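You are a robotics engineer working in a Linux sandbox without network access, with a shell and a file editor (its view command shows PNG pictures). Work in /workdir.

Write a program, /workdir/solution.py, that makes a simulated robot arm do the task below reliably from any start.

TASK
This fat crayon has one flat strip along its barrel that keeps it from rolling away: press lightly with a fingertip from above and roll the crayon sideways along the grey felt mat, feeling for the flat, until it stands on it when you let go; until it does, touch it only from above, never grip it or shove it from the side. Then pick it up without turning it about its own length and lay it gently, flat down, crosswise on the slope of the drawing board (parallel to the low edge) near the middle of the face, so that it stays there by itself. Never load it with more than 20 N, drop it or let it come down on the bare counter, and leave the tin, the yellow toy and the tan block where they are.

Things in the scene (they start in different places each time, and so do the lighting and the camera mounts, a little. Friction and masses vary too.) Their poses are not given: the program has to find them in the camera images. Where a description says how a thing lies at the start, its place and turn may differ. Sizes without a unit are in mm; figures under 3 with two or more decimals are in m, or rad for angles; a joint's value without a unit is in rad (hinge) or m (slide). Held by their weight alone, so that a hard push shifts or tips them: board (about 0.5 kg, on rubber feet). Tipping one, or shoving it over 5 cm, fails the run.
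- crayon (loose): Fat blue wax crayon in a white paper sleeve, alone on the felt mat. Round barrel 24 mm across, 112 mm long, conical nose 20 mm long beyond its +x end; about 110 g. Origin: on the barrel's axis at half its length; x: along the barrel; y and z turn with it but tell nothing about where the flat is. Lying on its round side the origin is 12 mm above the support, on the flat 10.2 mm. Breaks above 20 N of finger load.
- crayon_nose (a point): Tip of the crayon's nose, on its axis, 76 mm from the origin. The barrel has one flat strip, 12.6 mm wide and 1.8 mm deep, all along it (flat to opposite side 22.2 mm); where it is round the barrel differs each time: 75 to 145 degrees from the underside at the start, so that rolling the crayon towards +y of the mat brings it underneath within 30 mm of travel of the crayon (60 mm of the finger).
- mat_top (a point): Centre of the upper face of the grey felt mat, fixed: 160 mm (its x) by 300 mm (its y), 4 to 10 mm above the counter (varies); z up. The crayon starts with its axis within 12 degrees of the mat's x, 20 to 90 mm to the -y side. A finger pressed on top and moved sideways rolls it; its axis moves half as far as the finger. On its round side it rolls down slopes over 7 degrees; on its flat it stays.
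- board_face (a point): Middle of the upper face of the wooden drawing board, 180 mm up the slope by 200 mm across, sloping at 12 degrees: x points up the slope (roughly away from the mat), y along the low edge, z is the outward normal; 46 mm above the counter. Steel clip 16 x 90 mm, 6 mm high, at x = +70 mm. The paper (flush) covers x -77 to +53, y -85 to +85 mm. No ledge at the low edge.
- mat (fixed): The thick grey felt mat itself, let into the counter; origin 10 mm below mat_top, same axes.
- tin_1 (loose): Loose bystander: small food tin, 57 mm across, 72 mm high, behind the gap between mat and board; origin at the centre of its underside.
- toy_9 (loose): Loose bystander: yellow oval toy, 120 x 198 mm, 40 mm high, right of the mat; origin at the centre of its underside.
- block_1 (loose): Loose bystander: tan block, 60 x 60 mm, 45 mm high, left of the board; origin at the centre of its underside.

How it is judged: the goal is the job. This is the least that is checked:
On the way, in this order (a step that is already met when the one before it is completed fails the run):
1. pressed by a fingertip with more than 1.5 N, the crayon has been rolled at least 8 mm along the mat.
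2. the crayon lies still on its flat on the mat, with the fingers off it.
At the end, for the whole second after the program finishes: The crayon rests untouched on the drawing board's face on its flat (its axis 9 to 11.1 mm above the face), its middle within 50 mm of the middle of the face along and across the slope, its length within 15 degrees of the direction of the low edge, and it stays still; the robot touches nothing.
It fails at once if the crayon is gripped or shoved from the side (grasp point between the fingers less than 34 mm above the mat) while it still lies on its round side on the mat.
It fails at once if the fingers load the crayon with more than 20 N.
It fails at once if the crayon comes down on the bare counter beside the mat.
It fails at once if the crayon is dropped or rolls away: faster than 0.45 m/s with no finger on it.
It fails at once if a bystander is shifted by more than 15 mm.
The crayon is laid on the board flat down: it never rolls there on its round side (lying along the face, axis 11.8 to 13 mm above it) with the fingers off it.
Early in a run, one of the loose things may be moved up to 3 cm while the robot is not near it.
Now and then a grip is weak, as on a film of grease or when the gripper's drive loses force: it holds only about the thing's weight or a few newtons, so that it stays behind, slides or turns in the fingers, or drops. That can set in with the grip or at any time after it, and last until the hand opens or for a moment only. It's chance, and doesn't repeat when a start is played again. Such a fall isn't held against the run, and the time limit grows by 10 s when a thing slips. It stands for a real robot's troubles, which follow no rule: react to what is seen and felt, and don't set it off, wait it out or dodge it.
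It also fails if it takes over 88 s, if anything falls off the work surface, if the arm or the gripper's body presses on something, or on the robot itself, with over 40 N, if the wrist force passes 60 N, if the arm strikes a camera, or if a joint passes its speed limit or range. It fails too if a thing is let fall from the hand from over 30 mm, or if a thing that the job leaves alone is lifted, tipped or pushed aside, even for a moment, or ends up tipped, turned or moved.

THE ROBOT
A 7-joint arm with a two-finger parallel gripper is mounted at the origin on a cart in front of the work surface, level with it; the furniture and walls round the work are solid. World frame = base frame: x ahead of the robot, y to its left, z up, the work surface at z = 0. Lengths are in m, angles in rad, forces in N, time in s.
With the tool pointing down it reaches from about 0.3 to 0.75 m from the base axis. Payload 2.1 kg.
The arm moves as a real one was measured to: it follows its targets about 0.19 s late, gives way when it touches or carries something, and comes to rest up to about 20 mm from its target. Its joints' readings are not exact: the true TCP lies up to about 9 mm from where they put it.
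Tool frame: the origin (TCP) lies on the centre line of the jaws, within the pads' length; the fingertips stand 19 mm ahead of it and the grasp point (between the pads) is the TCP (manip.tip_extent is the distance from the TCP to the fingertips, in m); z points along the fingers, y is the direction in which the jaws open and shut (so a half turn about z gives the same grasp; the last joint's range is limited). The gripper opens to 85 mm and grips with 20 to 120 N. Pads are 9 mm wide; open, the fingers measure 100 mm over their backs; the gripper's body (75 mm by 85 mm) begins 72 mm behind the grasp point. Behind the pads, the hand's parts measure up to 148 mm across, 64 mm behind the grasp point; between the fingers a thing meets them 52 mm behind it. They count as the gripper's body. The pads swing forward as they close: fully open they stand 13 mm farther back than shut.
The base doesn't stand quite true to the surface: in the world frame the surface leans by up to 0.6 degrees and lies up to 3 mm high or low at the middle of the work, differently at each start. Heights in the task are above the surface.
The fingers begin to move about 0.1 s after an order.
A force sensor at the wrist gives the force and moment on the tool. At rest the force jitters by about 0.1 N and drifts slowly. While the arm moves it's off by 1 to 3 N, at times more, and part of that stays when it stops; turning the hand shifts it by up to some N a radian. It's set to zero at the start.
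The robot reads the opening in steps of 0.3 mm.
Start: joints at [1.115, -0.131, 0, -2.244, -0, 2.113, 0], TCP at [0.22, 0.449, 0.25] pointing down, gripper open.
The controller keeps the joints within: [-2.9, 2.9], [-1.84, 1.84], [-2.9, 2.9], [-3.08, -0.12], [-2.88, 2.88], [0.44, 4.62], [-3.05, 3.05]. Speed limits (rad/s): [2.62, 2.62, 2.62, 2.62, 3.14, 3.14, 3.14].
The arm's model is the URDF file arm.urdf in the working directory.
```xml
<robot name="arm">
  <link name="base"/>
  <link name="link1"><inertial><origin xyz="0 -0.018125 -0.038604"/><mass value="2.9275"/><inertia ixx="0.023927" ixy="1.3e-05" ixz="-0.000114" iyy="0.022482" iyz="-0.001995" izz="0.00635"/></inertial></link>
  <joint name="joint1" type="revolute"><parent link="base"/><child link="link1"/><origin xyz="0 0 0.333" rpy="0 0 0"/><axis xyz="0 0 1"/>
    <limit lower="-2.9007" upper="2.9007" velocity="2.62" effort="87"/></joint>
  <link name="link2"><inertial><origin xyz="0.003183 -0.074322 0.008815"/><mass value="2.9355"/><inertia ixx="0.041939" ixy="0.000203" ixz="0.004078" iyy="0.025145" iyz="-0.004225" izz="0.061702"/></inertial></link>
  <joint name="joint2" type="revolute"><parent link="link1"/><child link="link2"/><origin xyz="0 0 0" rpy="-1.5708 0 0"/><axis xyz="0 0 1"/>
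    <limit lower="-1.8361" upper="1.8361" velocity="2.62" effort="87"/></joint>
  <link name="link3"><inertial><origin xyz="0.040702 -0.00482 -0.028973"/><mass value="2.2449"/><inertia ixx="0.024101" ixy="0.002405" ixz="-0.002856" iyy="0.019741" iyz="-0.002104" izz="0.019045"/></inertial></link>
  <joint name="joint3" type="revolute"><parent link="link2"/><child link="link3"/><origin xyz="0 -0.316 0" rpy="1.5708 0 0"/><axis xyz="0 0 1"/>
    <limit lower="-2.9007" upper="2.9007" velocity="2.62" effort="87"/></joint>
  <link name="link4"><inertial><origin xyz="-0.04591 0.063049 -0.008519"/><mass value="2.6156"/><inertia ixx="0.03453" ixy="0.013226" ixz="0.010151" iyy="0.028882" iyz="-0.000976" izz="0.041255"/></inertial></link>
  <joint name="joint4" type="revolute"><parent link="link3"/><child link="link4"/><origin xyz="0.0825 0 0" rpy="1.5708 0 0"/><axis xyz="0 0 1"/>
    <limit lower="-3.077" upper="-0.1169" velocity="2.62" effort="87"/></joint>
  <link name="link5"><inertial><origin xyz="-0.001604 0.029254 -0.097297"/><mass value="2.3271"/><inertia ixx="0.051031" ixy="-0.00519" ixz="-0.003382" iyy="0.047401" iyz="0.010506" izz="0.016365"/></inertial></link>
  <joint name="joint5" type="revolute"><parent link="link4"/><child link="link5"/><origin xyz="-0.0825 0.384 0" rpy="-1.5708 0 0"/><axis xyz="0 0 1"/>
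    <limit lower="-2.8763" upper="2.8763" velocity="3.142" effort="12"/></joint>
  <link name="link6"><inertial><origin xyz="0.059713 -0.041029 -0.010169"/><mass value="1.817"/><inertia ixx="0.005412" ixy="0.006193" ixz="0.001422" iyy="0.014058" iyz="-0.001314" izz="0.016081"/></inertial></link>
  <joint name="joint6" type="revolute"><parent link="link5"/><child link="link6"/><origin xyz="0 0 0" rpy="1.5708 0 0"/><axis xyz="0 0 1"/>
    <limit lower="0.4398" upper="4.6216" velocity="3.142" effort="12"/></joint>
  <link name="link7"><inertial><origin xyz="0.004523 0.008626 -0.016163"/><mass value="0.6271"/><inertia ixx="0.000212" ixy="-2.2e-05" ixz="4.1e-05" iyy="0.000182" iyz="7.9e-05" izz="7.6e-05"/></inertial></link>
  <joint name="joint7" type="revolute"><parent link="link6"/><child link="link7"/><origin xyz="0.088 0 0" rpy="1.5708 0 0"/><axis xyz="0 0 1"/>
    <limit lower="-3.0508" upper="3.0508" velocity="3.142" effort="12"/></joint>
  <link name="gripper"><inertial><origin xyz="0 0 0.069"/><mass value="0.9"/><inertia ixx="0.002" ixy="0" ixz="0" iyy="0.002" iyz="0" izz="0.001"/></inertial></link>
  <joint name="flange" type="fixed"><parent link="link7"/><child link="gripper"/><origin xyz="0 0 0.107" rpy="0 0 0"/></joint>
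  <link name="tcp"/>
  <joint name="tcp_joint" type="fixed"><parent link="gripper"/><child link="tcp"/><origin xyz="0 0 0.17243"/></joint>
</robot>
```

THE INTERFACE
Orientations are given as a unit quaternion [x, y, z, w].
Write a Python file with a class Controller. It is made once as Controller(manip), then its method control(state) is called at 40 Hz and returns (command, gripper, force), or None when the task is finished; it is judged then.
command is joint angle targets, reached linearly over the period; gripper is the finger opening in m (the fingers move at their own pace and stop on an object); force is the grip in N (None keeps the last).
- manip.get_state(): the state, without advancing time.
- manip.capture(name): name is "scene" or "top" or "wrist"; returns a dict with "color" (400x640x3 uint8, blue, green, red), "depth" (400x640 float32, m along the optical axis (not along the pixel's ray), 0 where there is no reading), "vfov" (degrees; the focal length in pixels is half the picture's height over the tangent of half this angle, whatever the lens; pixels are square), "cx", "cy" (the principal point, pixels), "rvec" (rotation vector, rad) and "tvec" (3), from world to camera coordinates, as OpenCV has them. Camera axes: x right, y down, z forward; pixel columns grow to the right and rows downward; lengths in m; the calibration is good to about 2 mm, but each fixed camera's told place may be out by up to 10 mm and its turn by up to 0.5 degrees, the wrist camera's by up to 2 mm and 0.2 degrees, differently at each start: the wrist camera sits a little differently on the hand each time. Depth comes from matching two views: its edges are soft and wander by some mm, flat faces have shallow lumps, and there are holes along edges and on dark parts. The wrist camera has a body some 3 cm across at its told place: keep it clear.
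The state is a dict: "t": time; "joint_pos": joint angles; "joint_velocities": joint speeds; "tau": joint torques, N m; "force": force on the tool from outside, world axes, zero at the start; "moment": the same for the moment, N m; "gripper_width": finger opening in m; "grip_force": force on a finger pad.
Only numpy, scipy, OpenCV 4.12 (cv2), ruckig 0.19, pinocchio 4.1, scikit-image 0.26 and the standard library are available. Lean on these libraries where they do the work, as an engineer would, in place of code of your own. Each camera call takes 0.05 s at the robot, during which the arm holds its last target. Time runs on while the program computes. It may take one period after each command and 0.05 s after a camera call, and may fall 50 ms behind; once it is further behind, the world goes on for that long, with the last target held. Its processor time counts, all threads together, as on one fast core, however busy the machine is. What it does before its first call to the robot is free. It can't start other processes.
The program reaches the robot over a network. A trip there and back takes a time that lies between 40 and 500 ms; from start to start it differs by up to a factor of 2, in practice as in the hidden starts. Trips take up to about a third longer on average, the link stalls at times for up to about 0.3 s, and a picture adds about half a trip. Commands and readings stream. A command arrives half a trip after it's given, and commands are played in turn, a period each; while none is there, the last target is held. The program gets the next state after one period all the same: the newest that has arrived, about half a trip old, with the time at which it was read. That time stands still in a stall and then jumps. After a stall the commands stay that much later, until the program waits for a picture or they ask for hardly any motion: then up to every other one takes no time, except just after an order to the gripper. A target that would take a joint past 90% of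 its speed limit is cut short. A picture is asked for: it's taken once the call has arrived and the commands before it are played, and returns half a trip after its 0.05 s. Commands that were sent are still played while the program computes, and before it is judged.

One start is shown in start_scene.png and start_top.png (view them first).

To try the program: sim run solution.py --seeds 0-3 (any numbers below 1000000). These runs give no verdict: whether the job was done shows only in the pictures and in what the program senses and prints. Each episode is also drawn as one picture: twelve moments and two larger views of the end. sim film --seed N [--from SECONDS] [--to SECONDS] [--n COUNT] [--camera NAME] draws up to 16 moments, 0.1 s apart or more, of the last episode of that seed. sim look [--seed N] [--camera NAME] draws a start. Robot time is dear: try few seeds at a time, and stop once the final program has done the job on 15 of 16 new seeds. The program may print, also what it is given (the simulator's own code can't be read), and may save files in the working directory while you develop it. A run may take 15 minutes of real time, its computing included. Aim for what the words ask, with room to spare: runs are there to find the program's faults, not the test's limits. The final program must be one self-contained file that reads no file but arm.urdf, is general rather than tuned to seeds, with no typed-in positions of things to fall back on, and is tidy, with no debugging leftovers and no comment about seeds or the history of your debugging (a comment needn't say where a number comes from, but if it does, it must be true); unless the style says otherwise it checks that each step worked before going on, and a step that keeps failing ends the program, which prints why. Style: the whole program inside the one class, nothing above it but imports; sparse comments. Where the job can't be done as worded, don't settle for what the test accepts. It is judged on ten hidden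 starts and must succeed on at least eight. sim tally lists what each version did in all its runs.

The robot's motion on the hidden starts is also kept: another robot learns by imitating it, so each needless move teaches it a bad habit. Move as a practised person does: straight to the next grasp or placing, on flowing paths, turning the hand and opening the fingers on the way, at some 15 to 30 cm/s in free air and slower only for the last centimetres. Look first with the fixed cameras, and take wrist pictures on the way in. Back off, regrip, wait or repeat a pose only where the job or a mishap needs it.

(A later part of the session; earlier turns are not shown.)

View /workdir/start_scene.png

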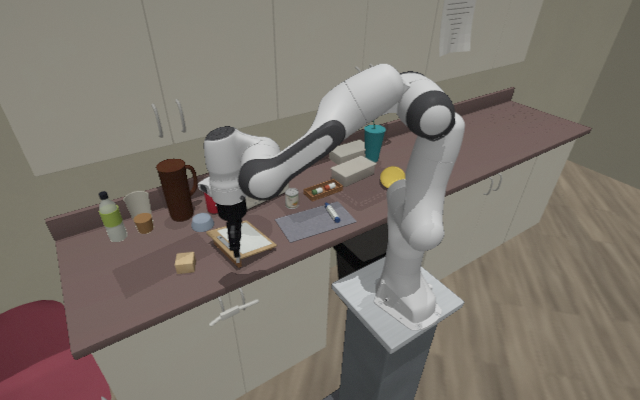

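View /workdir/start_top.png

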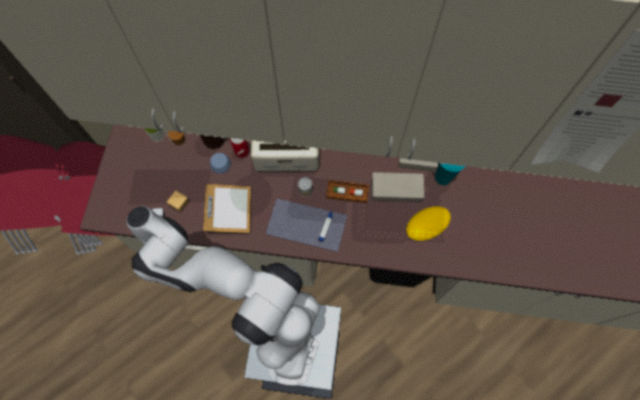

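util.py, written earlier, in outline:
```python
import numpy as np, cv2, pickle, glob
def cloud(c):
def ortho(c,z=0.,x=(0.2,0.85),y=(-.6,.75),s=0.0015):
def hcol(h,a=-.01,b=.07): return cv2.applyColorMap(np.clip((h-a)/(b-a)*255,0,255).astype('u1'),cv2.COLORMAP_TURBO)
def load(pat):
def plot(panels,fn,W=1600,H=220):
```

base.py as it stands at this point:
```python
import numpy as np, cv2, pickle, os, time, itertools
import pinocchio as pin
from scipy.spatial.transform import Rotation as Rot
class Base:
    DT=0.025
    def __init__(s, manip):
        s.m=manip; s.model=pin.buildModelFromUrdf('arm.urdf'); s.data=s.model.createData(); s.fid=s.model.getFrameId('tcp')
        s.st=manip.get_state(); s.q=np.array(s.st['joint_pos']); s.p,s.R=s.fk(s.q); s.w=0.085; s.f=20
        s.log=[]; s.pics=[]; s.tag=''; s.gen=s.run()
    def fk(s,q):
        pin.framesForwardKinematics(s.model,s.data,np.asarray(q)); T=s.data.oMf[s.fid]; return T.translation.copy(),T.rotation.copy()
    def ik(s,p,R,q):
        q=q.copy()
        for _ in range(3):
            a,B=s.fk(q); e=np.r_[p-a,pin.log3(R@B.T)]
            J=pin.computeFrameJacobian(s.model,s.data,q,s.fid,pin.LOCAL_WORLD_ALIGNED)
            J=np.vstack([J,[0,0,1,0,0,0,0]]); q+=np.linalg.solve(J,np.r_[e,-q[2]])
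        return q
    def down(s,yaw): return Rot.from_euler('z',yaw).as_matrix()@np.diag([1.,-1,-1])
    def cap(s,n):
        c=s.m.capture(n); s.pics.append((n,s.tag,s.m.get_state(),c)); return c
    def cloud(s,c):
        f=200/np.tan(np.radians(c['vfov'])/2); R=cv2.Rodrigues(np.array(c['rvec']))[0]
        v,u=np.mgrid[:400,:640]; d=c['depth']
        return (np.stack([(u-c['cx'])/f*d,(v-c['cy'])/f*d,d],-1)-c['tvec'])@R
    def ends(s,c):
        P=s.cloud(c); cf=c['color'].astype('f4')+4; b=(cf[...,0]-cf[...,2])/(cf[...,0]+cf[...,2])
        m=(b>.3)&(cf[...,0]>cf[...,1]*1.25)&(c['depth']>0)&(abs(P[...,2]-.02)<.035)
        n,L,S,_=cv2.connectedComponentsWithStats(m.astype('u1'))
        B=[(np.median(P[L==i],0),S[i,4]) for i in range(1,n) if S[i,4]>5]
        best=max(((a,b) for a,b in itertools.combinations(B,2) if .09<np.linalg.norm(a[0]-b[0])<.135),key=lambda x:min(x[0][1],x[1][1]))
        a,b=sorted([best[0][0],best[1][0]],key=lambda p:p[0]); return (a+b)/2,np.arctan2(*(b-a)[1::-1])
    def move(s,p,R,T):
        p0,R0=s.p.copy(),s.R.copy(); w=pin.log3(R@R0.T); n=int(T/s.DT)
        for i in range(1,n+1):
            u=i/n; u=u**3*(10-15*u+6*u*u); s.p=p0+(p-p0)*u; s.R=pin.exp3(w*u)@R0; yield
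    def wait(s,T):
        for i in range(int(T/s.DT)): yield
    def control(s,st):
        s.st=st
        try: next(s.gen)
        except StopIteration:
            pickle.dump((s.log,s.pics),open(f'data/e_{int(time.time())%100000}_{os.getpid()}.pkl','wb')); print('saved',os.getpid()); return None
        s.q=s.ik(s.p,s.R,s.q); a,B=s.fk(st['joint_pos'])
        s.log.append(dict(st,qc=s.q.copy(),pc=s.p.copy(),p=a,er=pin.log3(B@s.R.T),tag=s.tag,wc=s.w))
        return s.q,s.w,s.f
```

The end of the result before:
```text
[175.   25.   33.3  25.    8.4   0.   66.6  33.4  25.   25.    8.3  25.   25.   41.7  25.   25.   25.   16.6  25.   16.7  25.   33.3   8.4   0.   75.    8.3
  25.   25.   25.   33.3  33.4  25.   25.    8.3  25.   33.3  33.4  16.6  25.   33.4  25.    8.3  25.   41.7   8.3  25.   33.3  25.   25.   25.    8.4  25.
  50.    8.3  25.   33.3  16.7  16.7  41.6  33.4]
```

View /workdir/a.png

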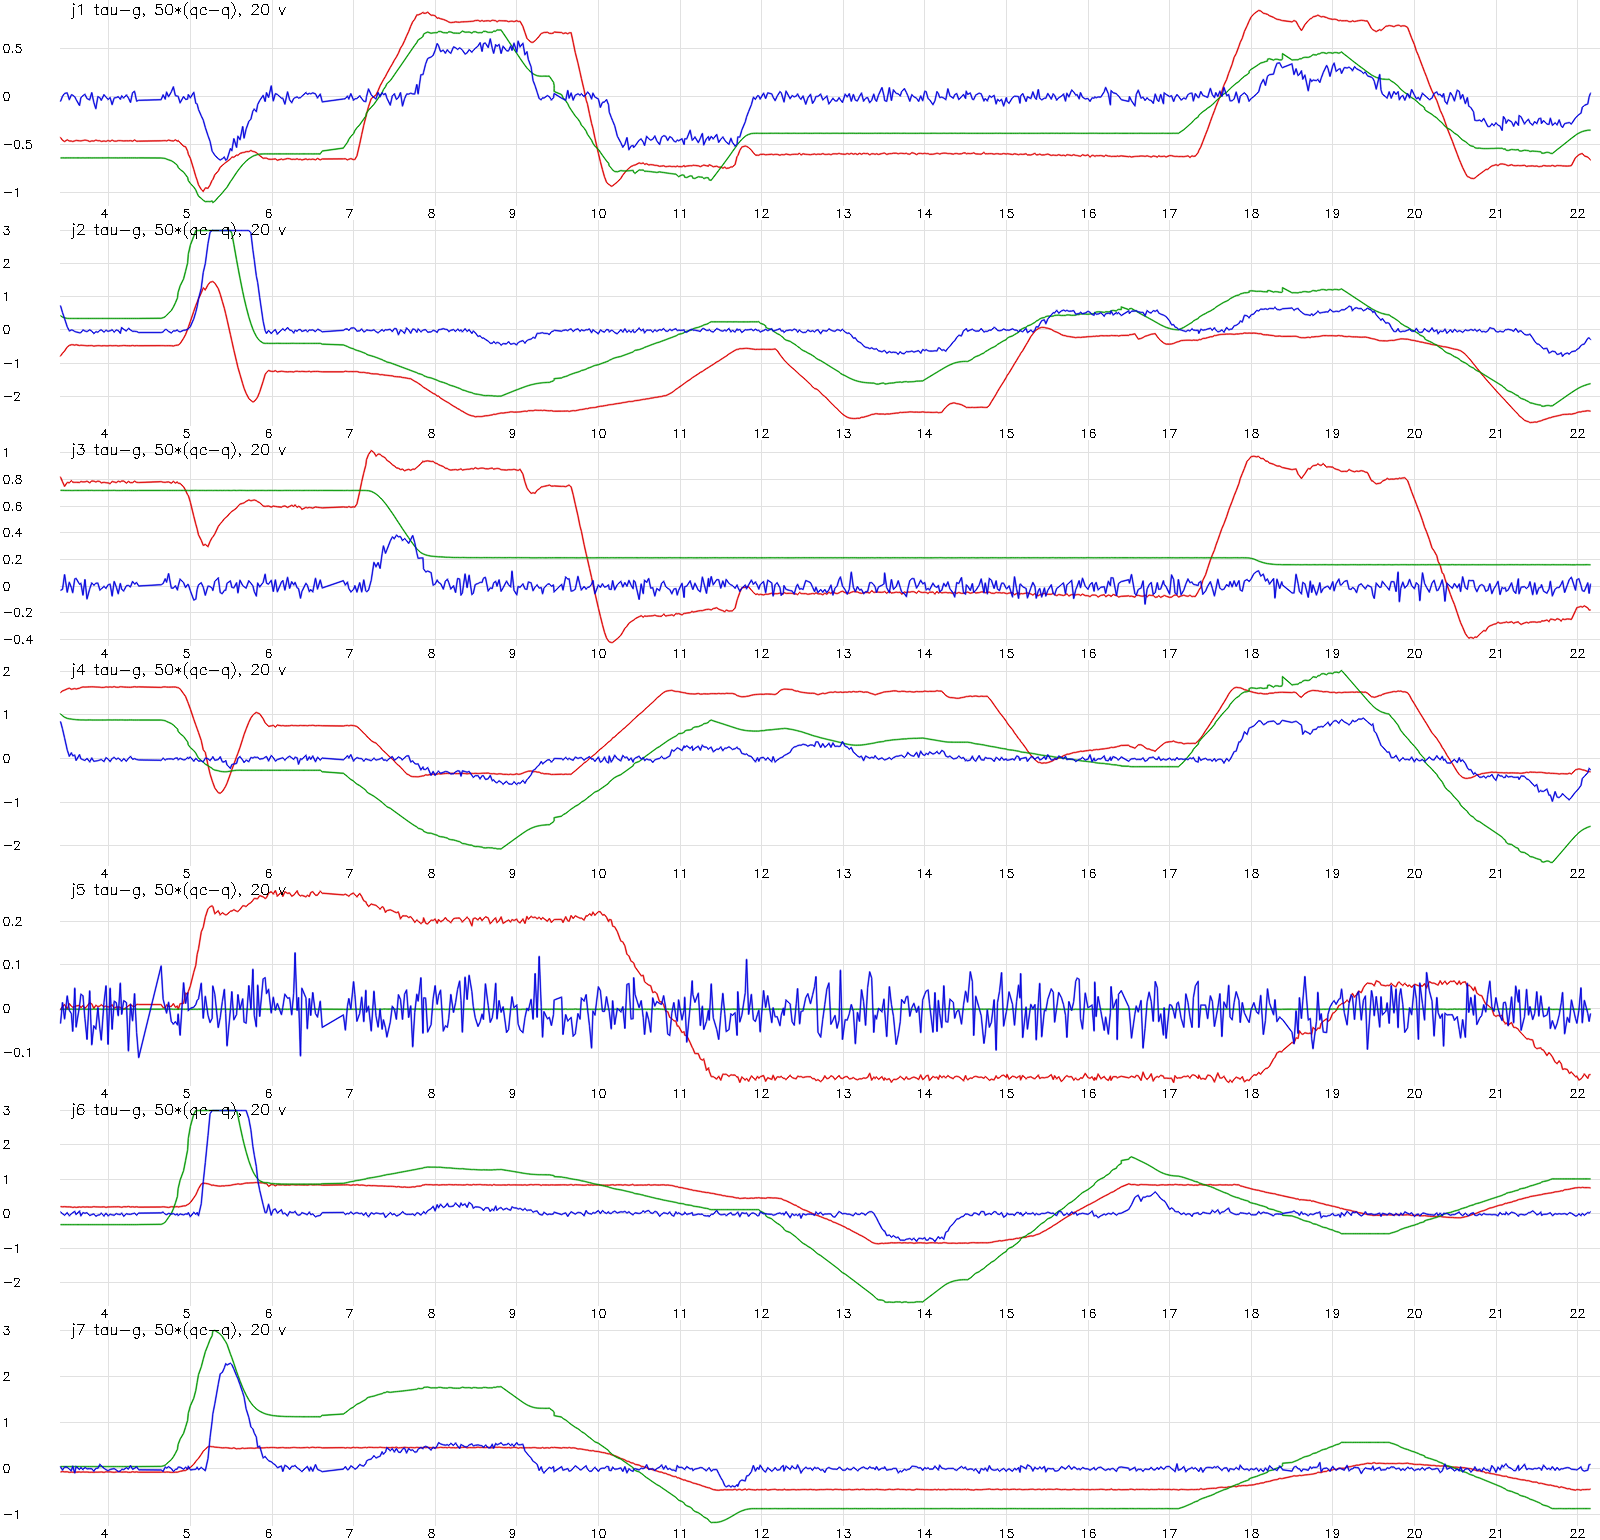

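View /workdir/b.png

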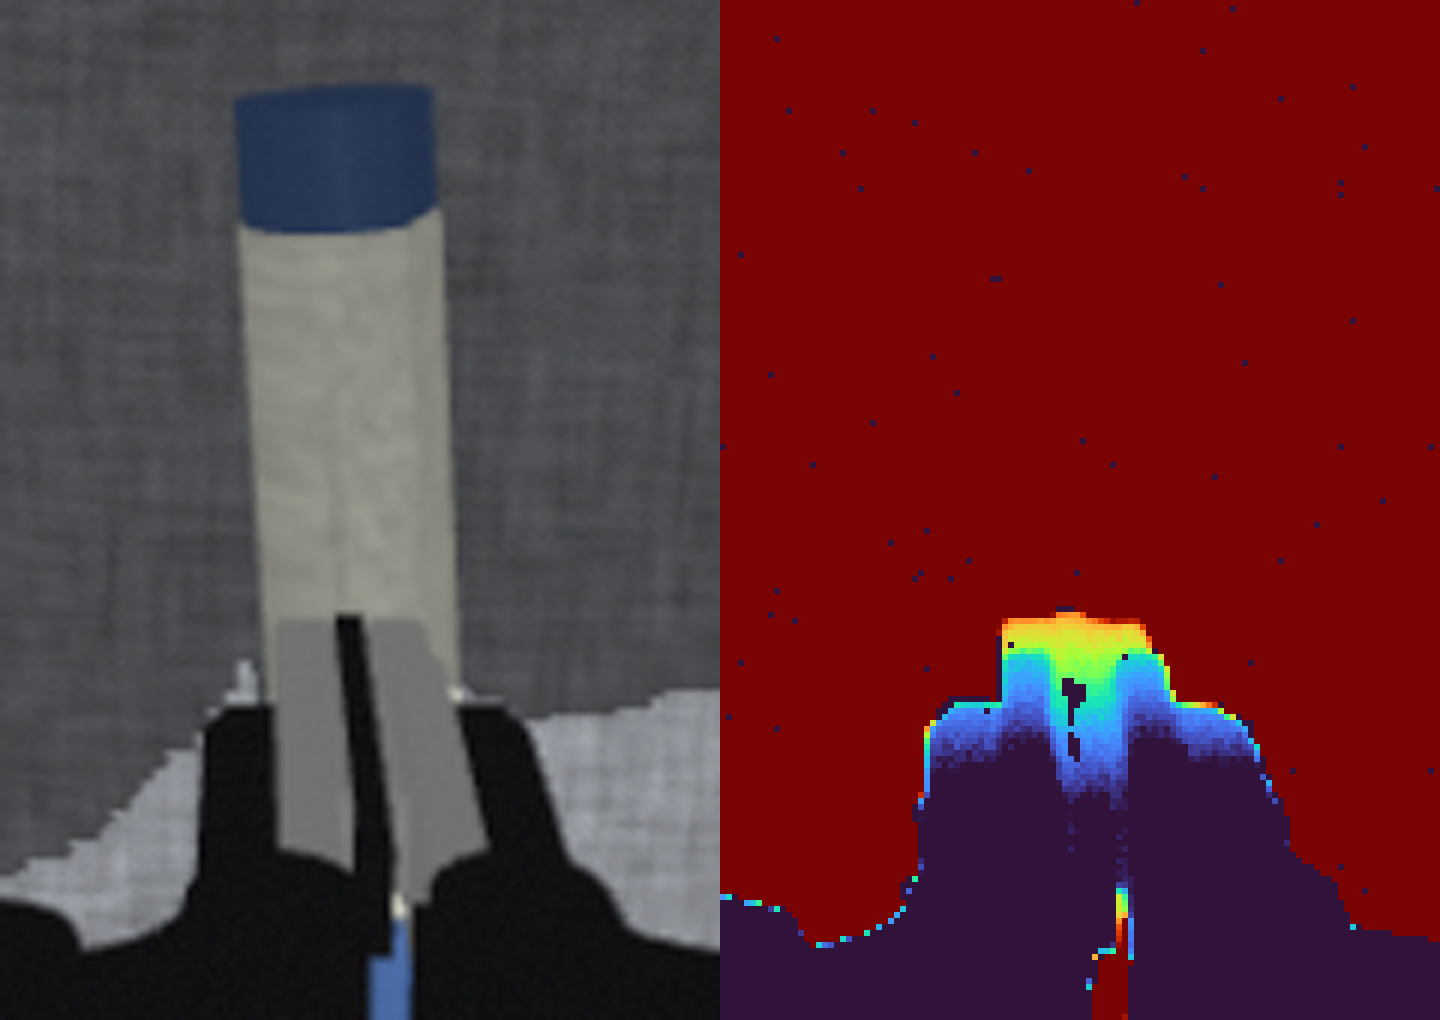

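```bash
cd /workdir; cat > id2.py <<'E'
from util import *
import pinocchio as pin, sys
np.set_printoptions(precision=3,suppress=True,linewidth=160)
m=pin.buildModelFromUrdf('arm.urdf');D=m.createData();fid=m.getFrameId('tcp')
L,P=load(sys.argv[1]); t=L['t']; q=L['joint_pos']; v=L['joint_velocities']
g=np.array([pin.computeGeneralizedGravity(m,D,x).copy() for x in q]); tau=L['tau']-g
k=np.where(((t>7.2)&(t<9.3))|((t>10.5)&(t<16.2))|((t>17.3)&(t<18.2))|(t>19.5)|((t>4.9)&(t<6.4)))[0]
vv=np.array([np.gradient(np.interp(np.arange(0,23,.025),t,q[:,j]),.025) for j in range(7)]).T
v=np.array([np.interp(t,np.arange(0,23,.025),vv[:,j]) for j in range(7)]).T
for fr in ('gripper','tcp'):
  J=np.array([pin.computeFrameJacobian(m,D,x,m.getFrameId(fr),pin.LOCAL_WORLD_ALIGNED).copy() for x in q])
  for d in np.arange(.1,.26,.025):
    qc=np.array([np.interp(t-d,t,L['qc'][:,j]) for j in range(7)]).T; e=qc-q
    A=[]
    for i in k:
        Jl,Ja=J[i][:3],J[i][3:]
        A.append(np.c_[np.diag(e[i]),Jl.T@Jl@e[i],Ja.T@Ja@e[i],-np.diag(v[i]),-Jl.T@Jl@v[i],-Ja.T@Ja@v[i],np.eye(7)])
    A=np.vstack(A);b=tau[k].ravel();x=np.linalg.lstsq(A,b,rcond=None)[0]
    print(fr,round(d,3),np.std(A@x-b).round(4),x[:9],x[9:18],x[18:])
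E
python3 id2.py 1049
```

```text
gripper 0.1 0.1663 [   51.458    29.593    50.964    30.349 -1672.392    25.233    15.238   221.563     6.928] [ 13.296   7.655   0.298   9.276 -18.252   4.066   4.048  30.078   0.293] [-0.055 -0.48  -0.082  0.402 -0.038  0.089 -0.083]
gripper 0.125 0.1388 [   49.784    29.807    50.546    29.73  -1382.423    25.64     14.616   255.187     8.253] [ 12.4     7.514   2.459   8.98  -14.373   3.892   3.799  34.784   0.563] [-0.071 -0.376 -0.085  0.321 -0.032  0.068 -0.079]
gripper 0.15 0.1091 [   47.805    29.925    50.057    28.887 -1037.679    25.785    13.768   290.16      9.748] [ 11.362   7.319   4.296   8.478 -10.322   3.578   3.387  38.274   0.864] [-0.088 -0.267 -0.089  0.236 -0.026  0.045 -0.075]
gripper 0.175 0.0782 [  45.541   29.971   49.673   27.906 -695.516   25.694   12.727  325.055   11.368] [10.148  7.089  5.687  7.816 -6.958  3.151  2.841 40.081  1.168] [-0.107 -0.159 -0.094  0.148 -0.019  0.02  -0.073]
gripper 0.2 0.0467 [  43.134   30.05    49.203   26.646 -330.59    25.408   11.525  359.018   13.071] [ 8.827  6.85   6.497  6.831 -3.696  2.63   2.163 39.861  1.477] [-0.127 -0.051 -0.1    0.061 -0.011 -0.005 -0.071]
gripper 0.225 0.0289 [ 41.294  30.341  48.742  25.245 -35.571  25.053  10.408 386.082  14.556] [ 7.567  6.624  6.401  5.49  -1.837  2.053  1.463 36.633  1.682] [-0.143  0.038 -0.105 -0.012 -0.005 -0.027 -0.07 ]
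gripper 0.25 0.0456 [ 40.107  30.916  48.406  23.748 195.364  24.72    9.499 404.474  15.698] [ 6.339  6.435  5.352  3.734 -1.124  1.466  0.82  30.826  1.754] [-0.153  0.104 -0.11  -0.065  0.    -0.042 -0.07 ]
tcp 0.1 0.1777 [   60.651    43.606    40.44     32.248 -1652.901    25.62     19.967   155.467     0.859] [ 16.695  11.616  -2.055  14.044 -23.183   4.498   5.22   10.556  -1.185] [-0.005 -0.495 -0.021  0.456 -0.048  0.119 -0.086]
tcp 0.125 0.1575 [   60.531    46.115    39.223    32.374 -1463.707    26.295    20.257   173.166     1.025] [ 16.174  11.945  -0.321  14.418 -21.362   4.387   5.185  11.916  -1.173] [-0.01  -0.41  -0.016  0.403 -0.046  0.108 -0.083]
tcp 0.15 0.1393 [   60.207    48.586    38.058    32.393 -1273.366    26.765    20.394   190.338     1.271] [ 15.431  12.123   1.094  14.619 -19.652   4.143   4.973  12.321  -1.11 ] [-0.015 -0.326 -0.013  0.35  -0.044  0.096 -0.081]
tcp 0.175 0.1251 [   59.625    50.935    37.098    32.369 -1079.393    27.041    20.369   206.283     1.599] [ 14.408  12.132   2.122  14.674 -16.495   3.785   4.592  11.608  -0.999] [-0.021 -0.247 -0.011  0.299 -0.042  0.084 -0.08 ]
tcp 0.2 0.1174 [  58.906   53.2     36.235   32.137 -880.717   27.172   20.208  220.402    1.986] [ 13.157  11.97    2.665  14.372 -12.312   3.327   4.048   9.663  -0.837] [-0.028 -0.174 -0.011  0.251 -0.039  0.072 -0.079]
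tcp 0.225 0.1186 [  58.348   55.177   35.634   31.716 -668.15    27.187   19.957  230.559    2.373] [11.751 11.591  2.579 13.633 -8.467  2.79   3.382  6.263 -0.659] [-0.033 -0.116 -0.011  0.214 -0.035  0.063 -0.078]
tcp 0.25 0.1274 [  57.9     56.857   35.336   31.094 -501.607   27.13    19.666  236.593    2.729] [10.19  11.059  1.884 12.394 -6.475  2.218  2.664  1.781 -0.487] [-0.037 -0.075 -0.013  0.188 -0.032  0.057 -0.079]
```

```bash
cd /workdir; cat > id3.py <<'E'
from util import *
import pinocchio as pin, sys
from scipy.signal import savgol_filter as sg
np.set_printoptions(precision=3,suppress=True,linewidth=160)
m=pin.buildModelFromUrdf('arm.urdf');D=m.createData();fid=m.getFrameId('tcp')
ims=[np.full((300,800,3),255,'u1') for j in range(8)]
cols=[(0,0,220),(0,150,0),(220,0,0),(0,0,0),(200,0,200),(0,170,200),(200,170,0)]
for n,a in enumerate(sys.argv[1:]):
  L,P=load(a); t0=L['t']; t=np.arange(t0[0],t0[-1],.025); I=lambda X:np.array([np.interp(t,t0,x) for x in X.T]).T
  q=I(L['joint_pos']); v=sg(q,7,3,deriv=1,delta=.025,axis=0); ac=sg(q,9,3,deriv=2,delta=.025,axis=0); tau=I(L['tau'])
  r=tau-np.array([pin.rnea(m,D,*x).copy() for x in zip(q,v,ac)])
  F=I(L['force']); free=np.abs(F[:,2])<1.8
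  for j in range(7):
    for x,y in zip(v[free,j],r[free,j]): cv2.circle(ims[j],(int(400+np.sign(x)*np.sqrt(abs(x))*380),int(150-y*45)),1,cols[n%7],-1)
    k=(abs(v[:,j])>.012)&(abs(v[:,j])<.25)&free
    p,mn=k&(v[:,j]>0),k&(v[:,j]<0)
    hi=np.median(r[p,j]) if p.sum()>3 else np.nan; lo=np.median(r[mn,j]) if mn.sum()>3 else np.nan
    print(f'{hi:6.2f}{lo:6.2f} |',end='')
  print()
for j in range(7):
    for y in range(-3,4): cv2.line(ims[j],(0,150-y*45),(800,150-y*45),(200,)*3 if y else (0,0,0))
cv2.imwrite('a.png',np.vstack([np.hstack(ims[i:i+2]) for i in (0,2,4,6)]))
E
python3 id3.py 1049
```

View /workdir/a.png

```text
  0.79 -0.72 | -0.17 -2.48 |  0.89 -0.56 |  1.52 -0.33 |   nan   nan |  0.82 -0.84 |  0.46 -0.46 |
```

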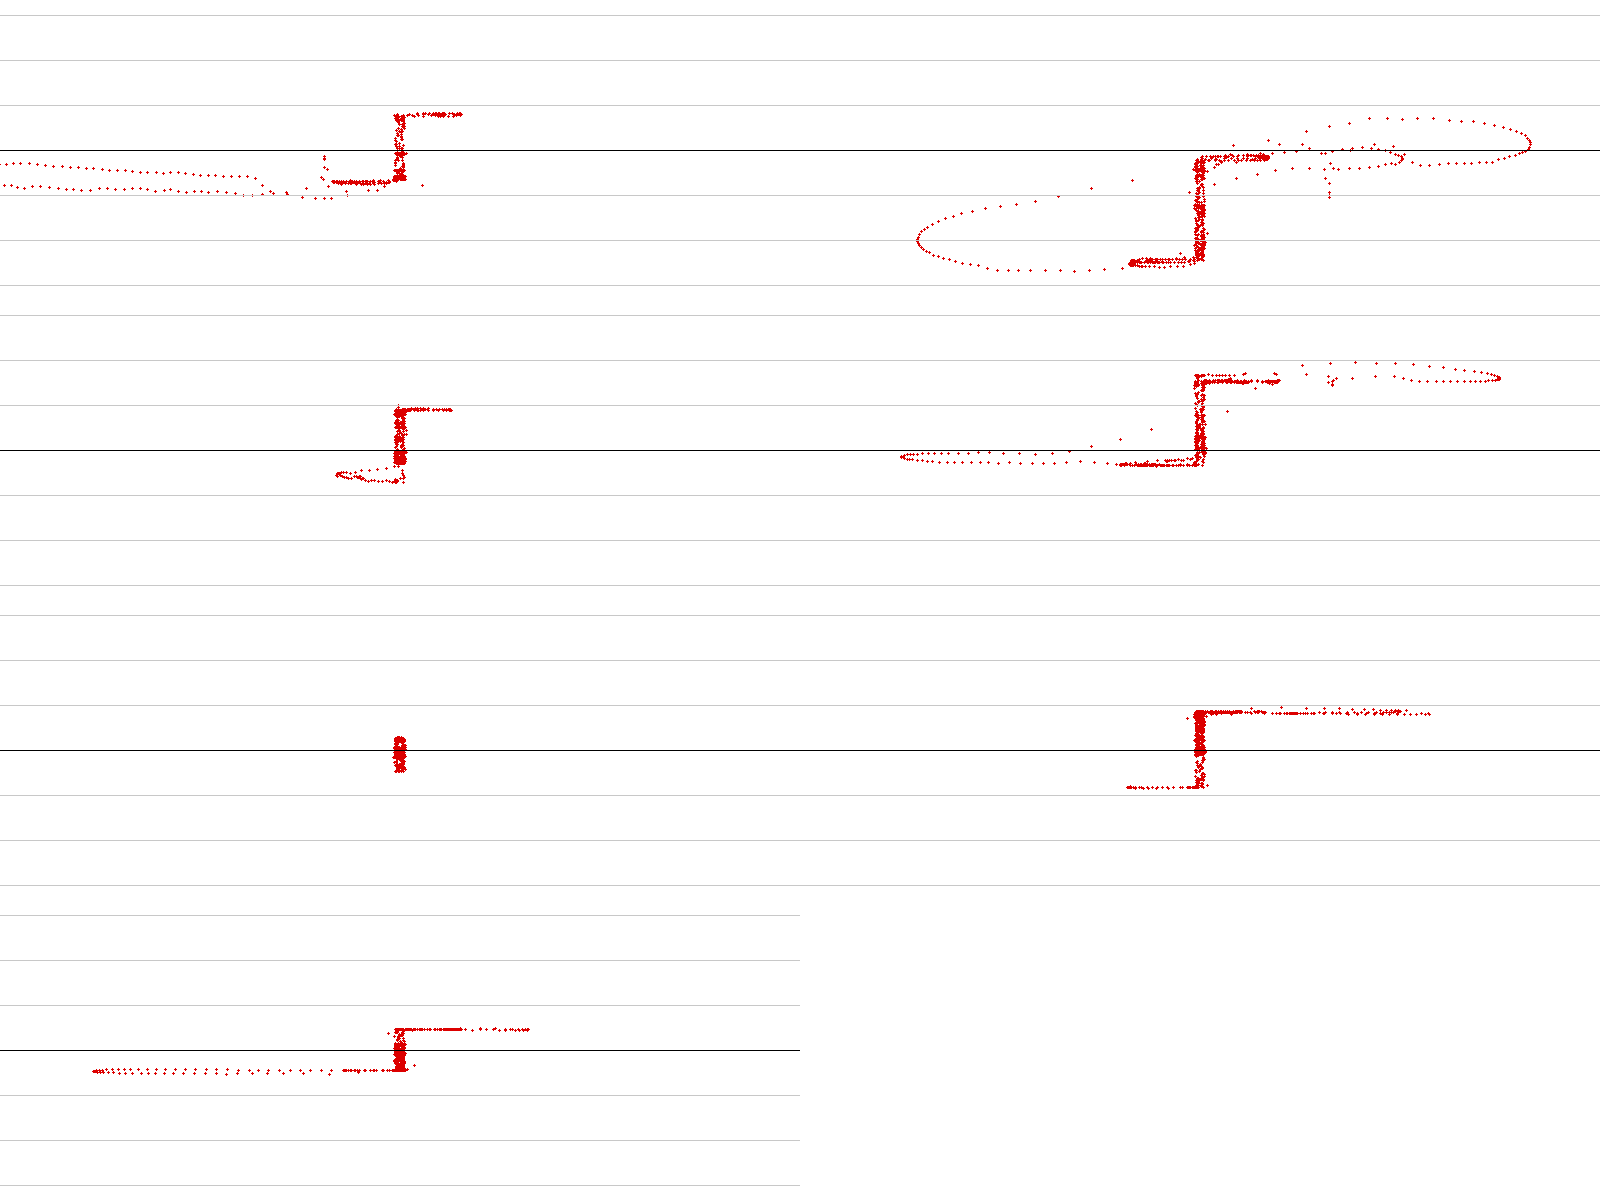

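```bash
cd /workdir; cat > solution.py <<'E'
import itertools
from collections import deque

import cv2
import numpy as np
import pinocchio as pin
import ruckig
from scipy.interpolate import BPoly
from scipy.optimize import least_squares


class Controller:
    DT = 0.025
    UP = np.array([0.0, 0.0, 1.0])

    # Servo model of the arm, fitted to its joint torque readings.
    JOINT_K = np.diag([40.0, 30, 50, 25, 35, 25, 10])
    JOINT_D = np.diag([4.0, 6, 5, 5, 3, 2, 1])
    FLANGE_K = np.diag([400.0, 400, 400, 15, 15, 15])
    FLANGE_D = np.diag([37.0, 37, 37, 2, 2, 2])
    FRICTION = np.array([0.75, 1.15, 0.72, 0.92, 0.7, 0.83, 0.46])
    BIAS = np.array([0.0, -1.2, 0.1, 0.55, 0, 0, 0])
    DELAY_TICKS = 10

    RADIUS = 0.012
    HALF_BARREL = 0.056
    FLAT_DEPTH = 0.0018
    BOARD_SIZE = np.array([0.18, 0.2])
    SLOPE = np.radians(12)

    PRESS = 4.5
    REACH = 0.008

    def __init__(self, manip):
        cv2.setNumThreads(1)
        self.manip = manip
        self.model = pin.buildModelFromUrdf("arm.urdf")
        self.data = self.model.createData()
        self.tcp = self.model.getFrameId("tcp")
        self.flange = self.model.getFrameId("gripper")
        self.rng = np.random.default_rng(0)
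        self.rows, self.cols = np.mgrid[:400, :640].astype(np.float32)
        self.tip = manip.tip_extent
        self.state = manip.get_state()
        self.q = np.array(self.state["joint_pos"], float)
        self.goal, self.goal_rot = self.fk(self.q)
        self.past = deque([self.q] * self.DELAY_TICKS, self.DELAY_TICKS)
        self.forces = deque(maxlen=12)
        self.dq = np.zeros(7)
        self.assist = np.zeros(7)
        self.trim = self.BIAS.copy()
        self.push = np.zeros(3)
        self.yielding = None
        self.opening = 0.085
        self.camera_shift = None
        self.job = self.run()

    def control(self, state):
        self.state = state
        self.pos, self.rot = self.fk(state["joint_pos"])
        self.forces.append(np.array(state["force"]))
        try:
            next(self.job)
        except StopIteration:
            return None
        except RuntimeError as why:
            print("Stopped:", why)
            return None
        return self.servo(), self.opening, 20.0

    # Arm

    def fk(self, q):
        pin.framesForwardKinematics(self.model, self.data, np.asarray(q, float))
        pose = self.data.oMf[self.tcp]
        return pose.translation + self.tip * pose.rotation[:, 2], pose.rotation.copy()

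    def jacobian(self, q, frame):
        return pin.computeFrameJacobian(self.model, self.data, q, frame, pin.LOCAL_WORLD_ALIGNED).copy()

    def servo(self):
        """Joint targets that put the fingertips on the goal despite the arm's lag and friction."""
        q = self.q.copy()
        for _ in range(2):
            pos, rot = self.fk(q)
            jac = self.jacobian(q, self.tcp)
            jac[:3] -= pin.skew(self.tip * rot[:, 2]) @ jac[3:]
            inverse = np.linalg.inv(np.vstack([jac, np.eye(7)[2]]))[:, :6]
            q += inverse @ np.r_[self.goal - pos, pin.log3(self.goal_rot @ rot.T)]
        dq = (q - self.q) / self.DT
        ddq = np.clip((dq - self.dq) / self.DT, -3, 3)
        error = self.past[0] - self.state["joint_pos"]
        self.q, self.dq = q, dq
        self.past.append(q)
        if self.yielding is not None:
            error -= inverse[:, :3] @ self.yielding * (self.yielding @ jac[:3] @ error)

        flange = self.jacobian(q, self.flange)
        stiffness = self.JOINT_K + flange.T @ self.FLANGE_K @ flange
        damping = self.JOINT_D + flange.T @ self.FLANGE_D @ flange
        inertia = pin.crba(self.model, self.data, q)
        if np.abs(q - self.past[0]).max() < 0.03:
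            self.trim += 1.0 * self.DT * np.diag(stiffness) * np.clip(error, -0.006, 0.006)
            self.trim = np.clip(self.trim, self.BIAS - self.FRICTION, self.BIAS + self.FRICTION)
        wanted = 0.85 * self.FRICTION * np.clip(dq / 0.01 + error / 0.002, -1, 1)
        self.assist += 0.35 * (wanted + inertia @ ddq - self.assist)
        torque = damping @ dq + self.assist + self.trim + jac[:3].T @ self.push
        return q + np.linalg.solve(stiffness, torque)

    def move(self, points, rot, speed, end_speed=0.0):
        """Follow the Bezier curve from the present goal through the given control points."""
        curve = BPoly(np.array([self.goal, *points])[:, None], [0, 1])
        knots = np.linspace(0, 1, 200)
        arc = np.r_[0, np.cumsum(np.linalg.norm(np.diff(curve(knots), axis=0), axis=1))]
        start_rot = self.goal_rot
        turn = pin.log3(rot @ start_rot.T)
        length = max(arc[-1], 0.05 * np.linalg.norm(turn), 1e-3)
        plan, timing = ruckig.InputParameter(1), ruckig.Trajectory(1)
        plan.target_position, plan.target_velocity = [length], [end_speed]
        plan.max_velocity, plan.max_acceleration, plan.max_jerk = [speed], [0.6], [3.0]
        ruckig.Ruckig(1).calculate(plan, timing)
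        for t in np.linspace(0, timing.duration, int(timing.duration / self.DT) + 2)[1:]:
            share = np.clip(timing.at_time(t)[0][0] / length, 0, 1)
            self.goal = curve(np.interp(share * arc[-1], arc, knots))
            self.goal_rot = pin.exp3(share * turn) @ start_rot
            yield share

    def hold(self, seconds, until=lambda: False):
        for _ in range(round(seconds / self.DT)):
            if until():
                return True
            yield
        return until()

    def force(self, samples=3):
        return np.mean(list(self.forces)[-samples:], axis=0)

    def hand_rotation(self, axis, normal):
        """Fingers along -normal and jaws across the axis, with the camera on the robot's side."""
        x = self.unit(axis - normal * (axis @ normal))
        x = x * np.sign(x[:2] @ self.unit(self.goal[:2]) + x[0])
        return np.column_stack([x, np.cross(-normal, x), -normal])

    @staticmethod
    def unit(v):
        return v / np.linalg.norm(v)

    # Vision

    def picture(self, camera):
        shot = self.manip.capture(camera)
        depth = shot["depth"]
        shot["focal"] = focal = 200 / np.tan(np.radians(shot["vfov"]) / 2)
        shot["rot"] = rot = cv2.Rodrigues(np.asarray(shot["rvec"], float))[0]
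        shot["origin"] = -rot.T @ shot["tvec"]
        if camera == "wrist" and self.camera_shift is not None:
            shot["origin"] -= rot[0] * self.camera_shift
        local = np.dstack([(self.cols - shot["cx"]) / focal * depth, (self.rows - shot["cy"]) / focal * depth, depth])
        shot["points"] = (local.reshape(-1, 3) @ rot + shot["origin"]).reshape(local.shape)
        shot["valid"] = depth > 0
        blue, green, red = cv2.split(shot["color"].astype(np.float32) + 4)
        shot["blue"] = (blue > 1.85 * red) & (blue > 1.25 * green) & shot["valid"]
        return shot

    def fit_plane(self, points, tolerance):
        points = points[self.rng.integers(len(points), size=1500)]
        trios = points[self.rng.integers(len(points), size=(60, 3))]
        normals = np.cross(trios[:, 1] - trios[:, 0], trios[:, 2] - trios[:, 0])
        sizes = np.linalg.norm(normals, axis=1)
        near = np.abs(points @ normals.T - (trios[:, 0] * normals).sum(1)) < tolerance * sizes
        inliers = near[:, near.sum(0).argmax()]
        for _ in range(3):
            centre = points[inliers].mean(0)
            normal = np.linalg.eigh(np.cov(points[inliers].T))[1][:, 0]
            inliers = np.abs((points - centre) @ normal) < tolerance
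        return centre, normal * np.sign(normal[2])

    @staticmethod
    def blobs(mask, least):
        count, labels, stats, _ = cv2.connectedComponentsWithStats(mask.astype(np.uint8))
        return [labels == i for i in range(1, count) if stats[i, cv2.CC_STAT_AREA] >= least]

    def spot_crayon(self, shot):
        """Rough middle and direction, from the two blue ends with the pale sleeve between them."""
        points = shot["points"]
        ends = self.blobs(shot["blue"] & (np.abs(points[..., 2] - 0.035) < 0.06), 4)
        ends = [(np.median(points[end], axis=0), end.sum()) for end in ends]
        pairs = [(min(m, n), a, b) for (a, m), (b, n) in itertools.combinations(ends, 2)
                 if 0.09 < np.linalg.norm((a - b)[:2]) < 0.135]
        if not pairs:
            return None
        _, a, b = max(pairs, key=lambda pair: pair[0])
        return (a + b) / 2, self.unit((b - a) * [1, 1, 0])

    def spot_board(self, shot):
        """Rough middle and normal of the one broad patch that slopes like the board."""
        points, valid = shot["points"], shot["valid"]
        reach = np.hypot(points[..., 0], points[..., 1])
        level = valid & (np.abs(points[..., 2]) < 0.03) & (reach < 0.8)
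        base, up = self.fit_plane(points[level], 0.008)
        height = np.where(valid, (points - base) @ up, 0).astype(np.float32)
        raised = (np.abs(cv2.medianBlur(height, 5) - 0.047) < 0.031) & (reach < 0.85)
        size = int(0.1 * shot["focal"] / np.median(shot["depth"][level]))
        disc = cv2.getStructuringElement(cv2.MORPH_ELLIPSE, (size, size))
        found = []
        for patch in self.blobs(cv2.morphologyEx(raised.astype(np.uint8), cv2.MORPH_OPEN, disc), 1):
            face = points[patch & valid]
            centre, normal = self.fit_plane(face, 0.01)
            sides = np.sort(cv2.minAreaRect(face[:, :2].astype(np.float32))[1])
            misfit = abs(np.arccos(normal @ up) - self.SLOPE) + 2 * np.abs(sides - self.BOARD_SIZE).sum()
            found.append((misfit, centre, normal))
        if not found or min(f[0] for f in found) > 0.25:
            return None
        _, centre, normal = min(found, key=lambda f: f[0])
        return np.r_[centre[:2], 0.046], normal

    def hand_points(self, shot):
        """Depth of each pixel ahead of the shut fingertips."""
        mount = self.mount
        rot = shot["rot"].T @ mount[1].T
        return rot, shot["origin"] - rot @ mount[0]

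    def calibrate_camera(self, shot):
        """Sideways error of the wrist camera's told place, from the dark seam between the shut pads."""
        rot, tips = self.hand_points(shot)
        across, back = np.meshgrid(np.linspace(-0.004, 0.004, 81), np.linspace(-0.02, -0.006, 15))
        local = (np.dstack([0 * back - 0.005, across, back]) @ rot.T + tips - shot["origin"]) @ shot["rot"].T
        pixels = local[..., :2] / local[..., 2:] * shot["focal"] + [shot["cx"], shot["cy"]]
        grey = cv2.remap(shot["color"][..., 1], pixels.astype(np.float32), None, cv2.INTER_LINEAR).mean(0)
        dark = np.clip((grey.min() + grey.max()) / 2 - grey, 0, None) + 1e-6
        return -np.average(across[0], weights=dark)

    def locate_crayon(self, shot, guess):
        """Middle of the barrel's top, its direction, the support's normal and the top's height over it."""
        points = shot["points"]
        rot, tips = self.hand_points(shot)
        hand = shot["valid"] & ((points - tips) @ rot[:, 2] < 0.002)
        clear = shot["valid"] & (cv2.dilate(hand.astype(np.uint8), np.ones((7, 7))) == 0)
        offset = np.hypot(points[..., 0] - guess[0], points[..., 1] - guess[1])
        around = clear & (offset < 0.07)
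        if around.sum() < 500:
            return None
        base, normal = self.fit_plane(points[around], 0.001)
        height = (points - base) @ normal
        bodies = self.blobs(clear & (offset < 0.13) & (np.abs(height - 0.02) < 0.008), 150)
        body = max(bodies, key=lambda b: (b & shot["blue"]).sum(), default=None)
        if body is None or (body & shot["blue"]).sum() < 15:
            return None
        barrel = points[body & (height > 0.017)]
        middle = barrel.mean(0)
        axis = np.linalg.eigh(np.cov(barrel.T))[1][:, 2]
        axis = self.unit(axis - normal * (axis @ normal))
        axis *= np.sign(axis @ rot[:, 0])
        side = np.cross(normal, axis)
        along, across, up = (barrel - middle) @ axis, (barrel - middle) @ side, (barrel - base) @ normal
        fit = least_squares(lambda v: np.hypot(across - v[0] - v[1] * along, up - v[2]) - self.RADIUS,
                            [0, 0, self.RADIUS], loss="soft_l1", f_scale=3e-4).x
        ridge = np.abs(across - fit[0] - fit[1] * along) < 0.002
        top = np.median(up[ridge])
        centre = np.percentile(along, 0.5) + self.HALF_BARREL
        middle += centre * axis + (fit[0] + fit[1] * centre) * side + (top - (middle - base) @ normal) * normal
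        return middle, self.unit(axis + fit[1] * side), normal, top

    # The job

    def touch(self, point, rot, normal, load):
        yield from self.move([point + 0.012 * normal, point + 0.004 * normal], rot, 0.12, 0.015)
        tare = self.force(6)
        for _ in range(60):
            self.goal = self.goal - 0.015 * self.DT * normal
            yield
            if (self.force() - tare) @ normal > load:
                return tare
        raise RuntimeError("nothing felt")

    def stroke(self, top, axis, normal, way):
        rot = self.hand_rotation(axis, normal)
        tare = yield from self.touch(top - self.REACH * way, rot, normal, 1.0)
        self.yielding = normal
        sunk = (self.pos - self.goal) @ normal
        for _ in range(10):
            self.goal = self.goal + sunk / 10 * normal
            self.push = self.push - self.PRESS / 10 * normal
            yield
        start = self.pos
        for _ in self.move([self.goal + 0.036 * way], rot, 0.02):
            yield
        yield from self.hold(0.3)

    def run(self):
        shot = self.picture("top")
        (top, axis), (board, board_normal) = self.spot_crayon(shot), self.spot_board(shot)
        print(top, axis, board, board_normal)
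        shot = self.picture("wrist")
        self.mount = self.rot.T @ (shot["origin"] - self.pos), self.rot.T @ shot["rot"].T
        self.opening = 0.0
        hover = np.r_[top[:2], 0.075]
        yield from self.move([hover + 0.1 * self.UP, hover], self.hand_rotation(axis, self.UP), 0.3)
        for k in range(3):
            shot = self.picture("wrist")
            shift = self.calibrate_camera(shot)
            top, axis, normal, height = self.locate_crayon(shot, top)
            print(self.state['t'], shift, top, axis, normal, height)
            top = top - shot["rot"][0] * shift
            way = np.cross(normal, axis)
            if height < 0.0229:
                break
            yield from self.stroke(top, axis, normal, way)
            self.push, self.yielding = np.zeros(3), None
            top = top + (self.pos - top + self.REACH * way) @ way / 2 * way
            yield from self.move([self.goal + 0.014 * normal, top - self.REACH * way + 0.014 * normal], self.goal_rot, 0.1)
        else:
            return
        self.opening = 0.045
        rot = self.hand_rotation(axis, normal)
        yield from self.hold(0.4)
        yield from self.move([top + 0.01 * normal, top, top - (height - 0.003) * normal], rot, 0.08)
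        yield from self.hold(0.4)
        for w in (0.027, 0.025, 0.024, 0.023, 0.022, 0.021, 0.02, 0.018, 0.01):
            self.opening = w
            yield from self.hold(0.7)
        self.picture("wrist")
        self.opening = 0.022
        rot = self.hand_rotation(np.cross(board_normal, self.UP), board_normal)
        yield from self.move([self.goal + 0.1 * self.UP, board + 0.09 * self.UP, board + 0.04 * self.UP], rot, 0.25)
        self.picture("wrist")
        yield from self.hold(1)
        self.picture("wrist")
E
cat > devtail.py <<'E'


import pickle, os, time, traceback, sys
Plain = Controller
class Controller(Plain):
    def __init__(s, manip):
        s.log=[]; s.pics=[]; outer=s
        class M:
            tip_extent=manip.tip_extent
            def get_state(_): return manip.get_state()
            def capture(_,n):
                c=manip.capture(n); outer.pics.append((n,len(outer.log),manip.get_state(),dict(c))); return c
        np.set_printoptions(precision=4,suppress=True)
        s.name=f'e_{int(time.time())%100000}_{os.getpid()}'; print(s.name)
        Plain.__init__(s,M())
    def save(s): pickle.dump((s.log,s.pics),open(f'data/{s.name}.pkl','wb'))
    def control(s,st):
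        t0=time.process_time()
        try: r=Plain.control(s,st)
        except Exception: traceback.print_exc(file=sys.stdout); r=None
        if r is None: s.save(); return None
        g=s.job; names=[]
        while g is not None and hasattr(g,'gi_code'): names.append(g.gi_code.co_name); g=g.gi_yieldfrom
        s.log.append(dict(st,qc=r[0].copy(),qd=s.q.copy(),pc=s.goal.copy(),p=s.pos.copy(),R=s.rot.copy(),er=pin.log3(s.rot@s.goal_rot.T),tag='/'.join(names[1:]),wc=r[1],trim=s.trim.copy(),push=s.push.copy(),cpu=time.process_time()-t0))
        if len(s.log)%40==0: pickle.dump((s.log,[]),open(f'data/{s.name}.pkl','wb'))
        return r
E
cat > dev.sh <<'E'
cat solution.py devtail.py > dev.py; sim run dev.py --seeds $1
E
cat > off.py <<'E'
from util import *
from solution import Controller
np.set_printoptions(precision=4,suppress=True)
class M:
    tip_extent=.019
    def get_state(s): return s.st
    def capture(s,n): return dict(s.c)
def mk(st):
    m=M(); m.st=st; C=Controller(m); C.pos,C.rot=C.fk(st['joint_pos']); return m,C
E
python3 -c "
from off import *
import time
for p in sorted(glob.glob('data/p*.pkl')):
    d=pickle.load(open(p,'rb')); m,C=mk(d['st']); m.c=d['top']; t=time.time(); s=C.picture('top'); print(C.spot_crayon(s),C.spot_board(s),time.time()-t)
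m.c=d['wrist']; shot=C.picture('wrist'); C.mount = C.rot.T @ (shot['origin'] - C.pos), C.rot.T @ shot['rot'].T
L,P=load('1049')
for n,_,st,c in P:
  if n=='wrist':
    m.c=c;t=time.time(); s=C.picture(n); print(C.calibrate_camera(s),C.locate_crayon(s,[.45,-.27]),time.time()-t, C.hand_points(s)[1]-C.fk(st['joint_pos'])[0])
"
```

```text
(array([ 0.4506, -0.2729,  0.0257]), array([-0.9997,  0.0233,  0.    ])) (array([0.4508, 0.1789, 0.046 ]), array([ 0.0535, -0.2035,  0.9776])) 0.037336111068725586
(array([ 0.4454, -0.1174,  0.0153]), array([-0.9977, -0.068 ,  0.    ])) (array([0.4251, 0.3015, 0.046 ]), array([-0.0026, -0.2492,  0.9685])) 0.026494264602661133
(array([ 0.4256, -0.236 ,  0.0223]), array([-0.9917,  0.1288,  0.    ])) (array([0.4224, 0.2189, 0.046 ]), array([ 0.0136, -0.1963,  0.9805])) 0.0256197452545166
(array([ 0.468 , -0.1447,  0.0356]), array([-0.9585,  0.2852, -0.    ])) (array([0.4762, 0.2961, 0.046 ]), array([-0.0116, -0.2081,  0.978 ])) 0.030404329299926758
0.0020961855508368306 (array([ 0.4498, -0.2758,  0.032 ]), array([ 0.9993, -0.0354,  0.0123]), array([-0.0118,  0.0147,  0.9998]), np.float64(0.023874782633472612)) 0.02773594856262207 [-0.0017  0.0022  0.0006]
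0.0020838858692237014 (array([ 0.4498, -0.2758,  0.0318]), array([ 0.9995, -0.0308,  0.0099]), array([-0.0095,  0.0154,  0.9998]), np.float64(0.023812619060011454)) 0.01955556869506836 [0. 0. 0.]
0.0020987870759430795 (array([ 0.4498, -0.2744,  0.0318]), array([ 0.9993, -0.0359,  0.0101]), array([-0.0096,  0.0143,  0.9999]), np.float64(0.02382994384515174)) 0.021656274795532227 [0. 0. 0.]
0.0020958952583978604 (array([ 0.4498, -0.2741,  0.0318]), array([ 0.9996, -0.0246,  0.0123]), array([-0.0119,  0.0148,  0.9998]), np.float64(0.023837426721846314)) 0.018527746200561523 [0. 0. 0.]
```

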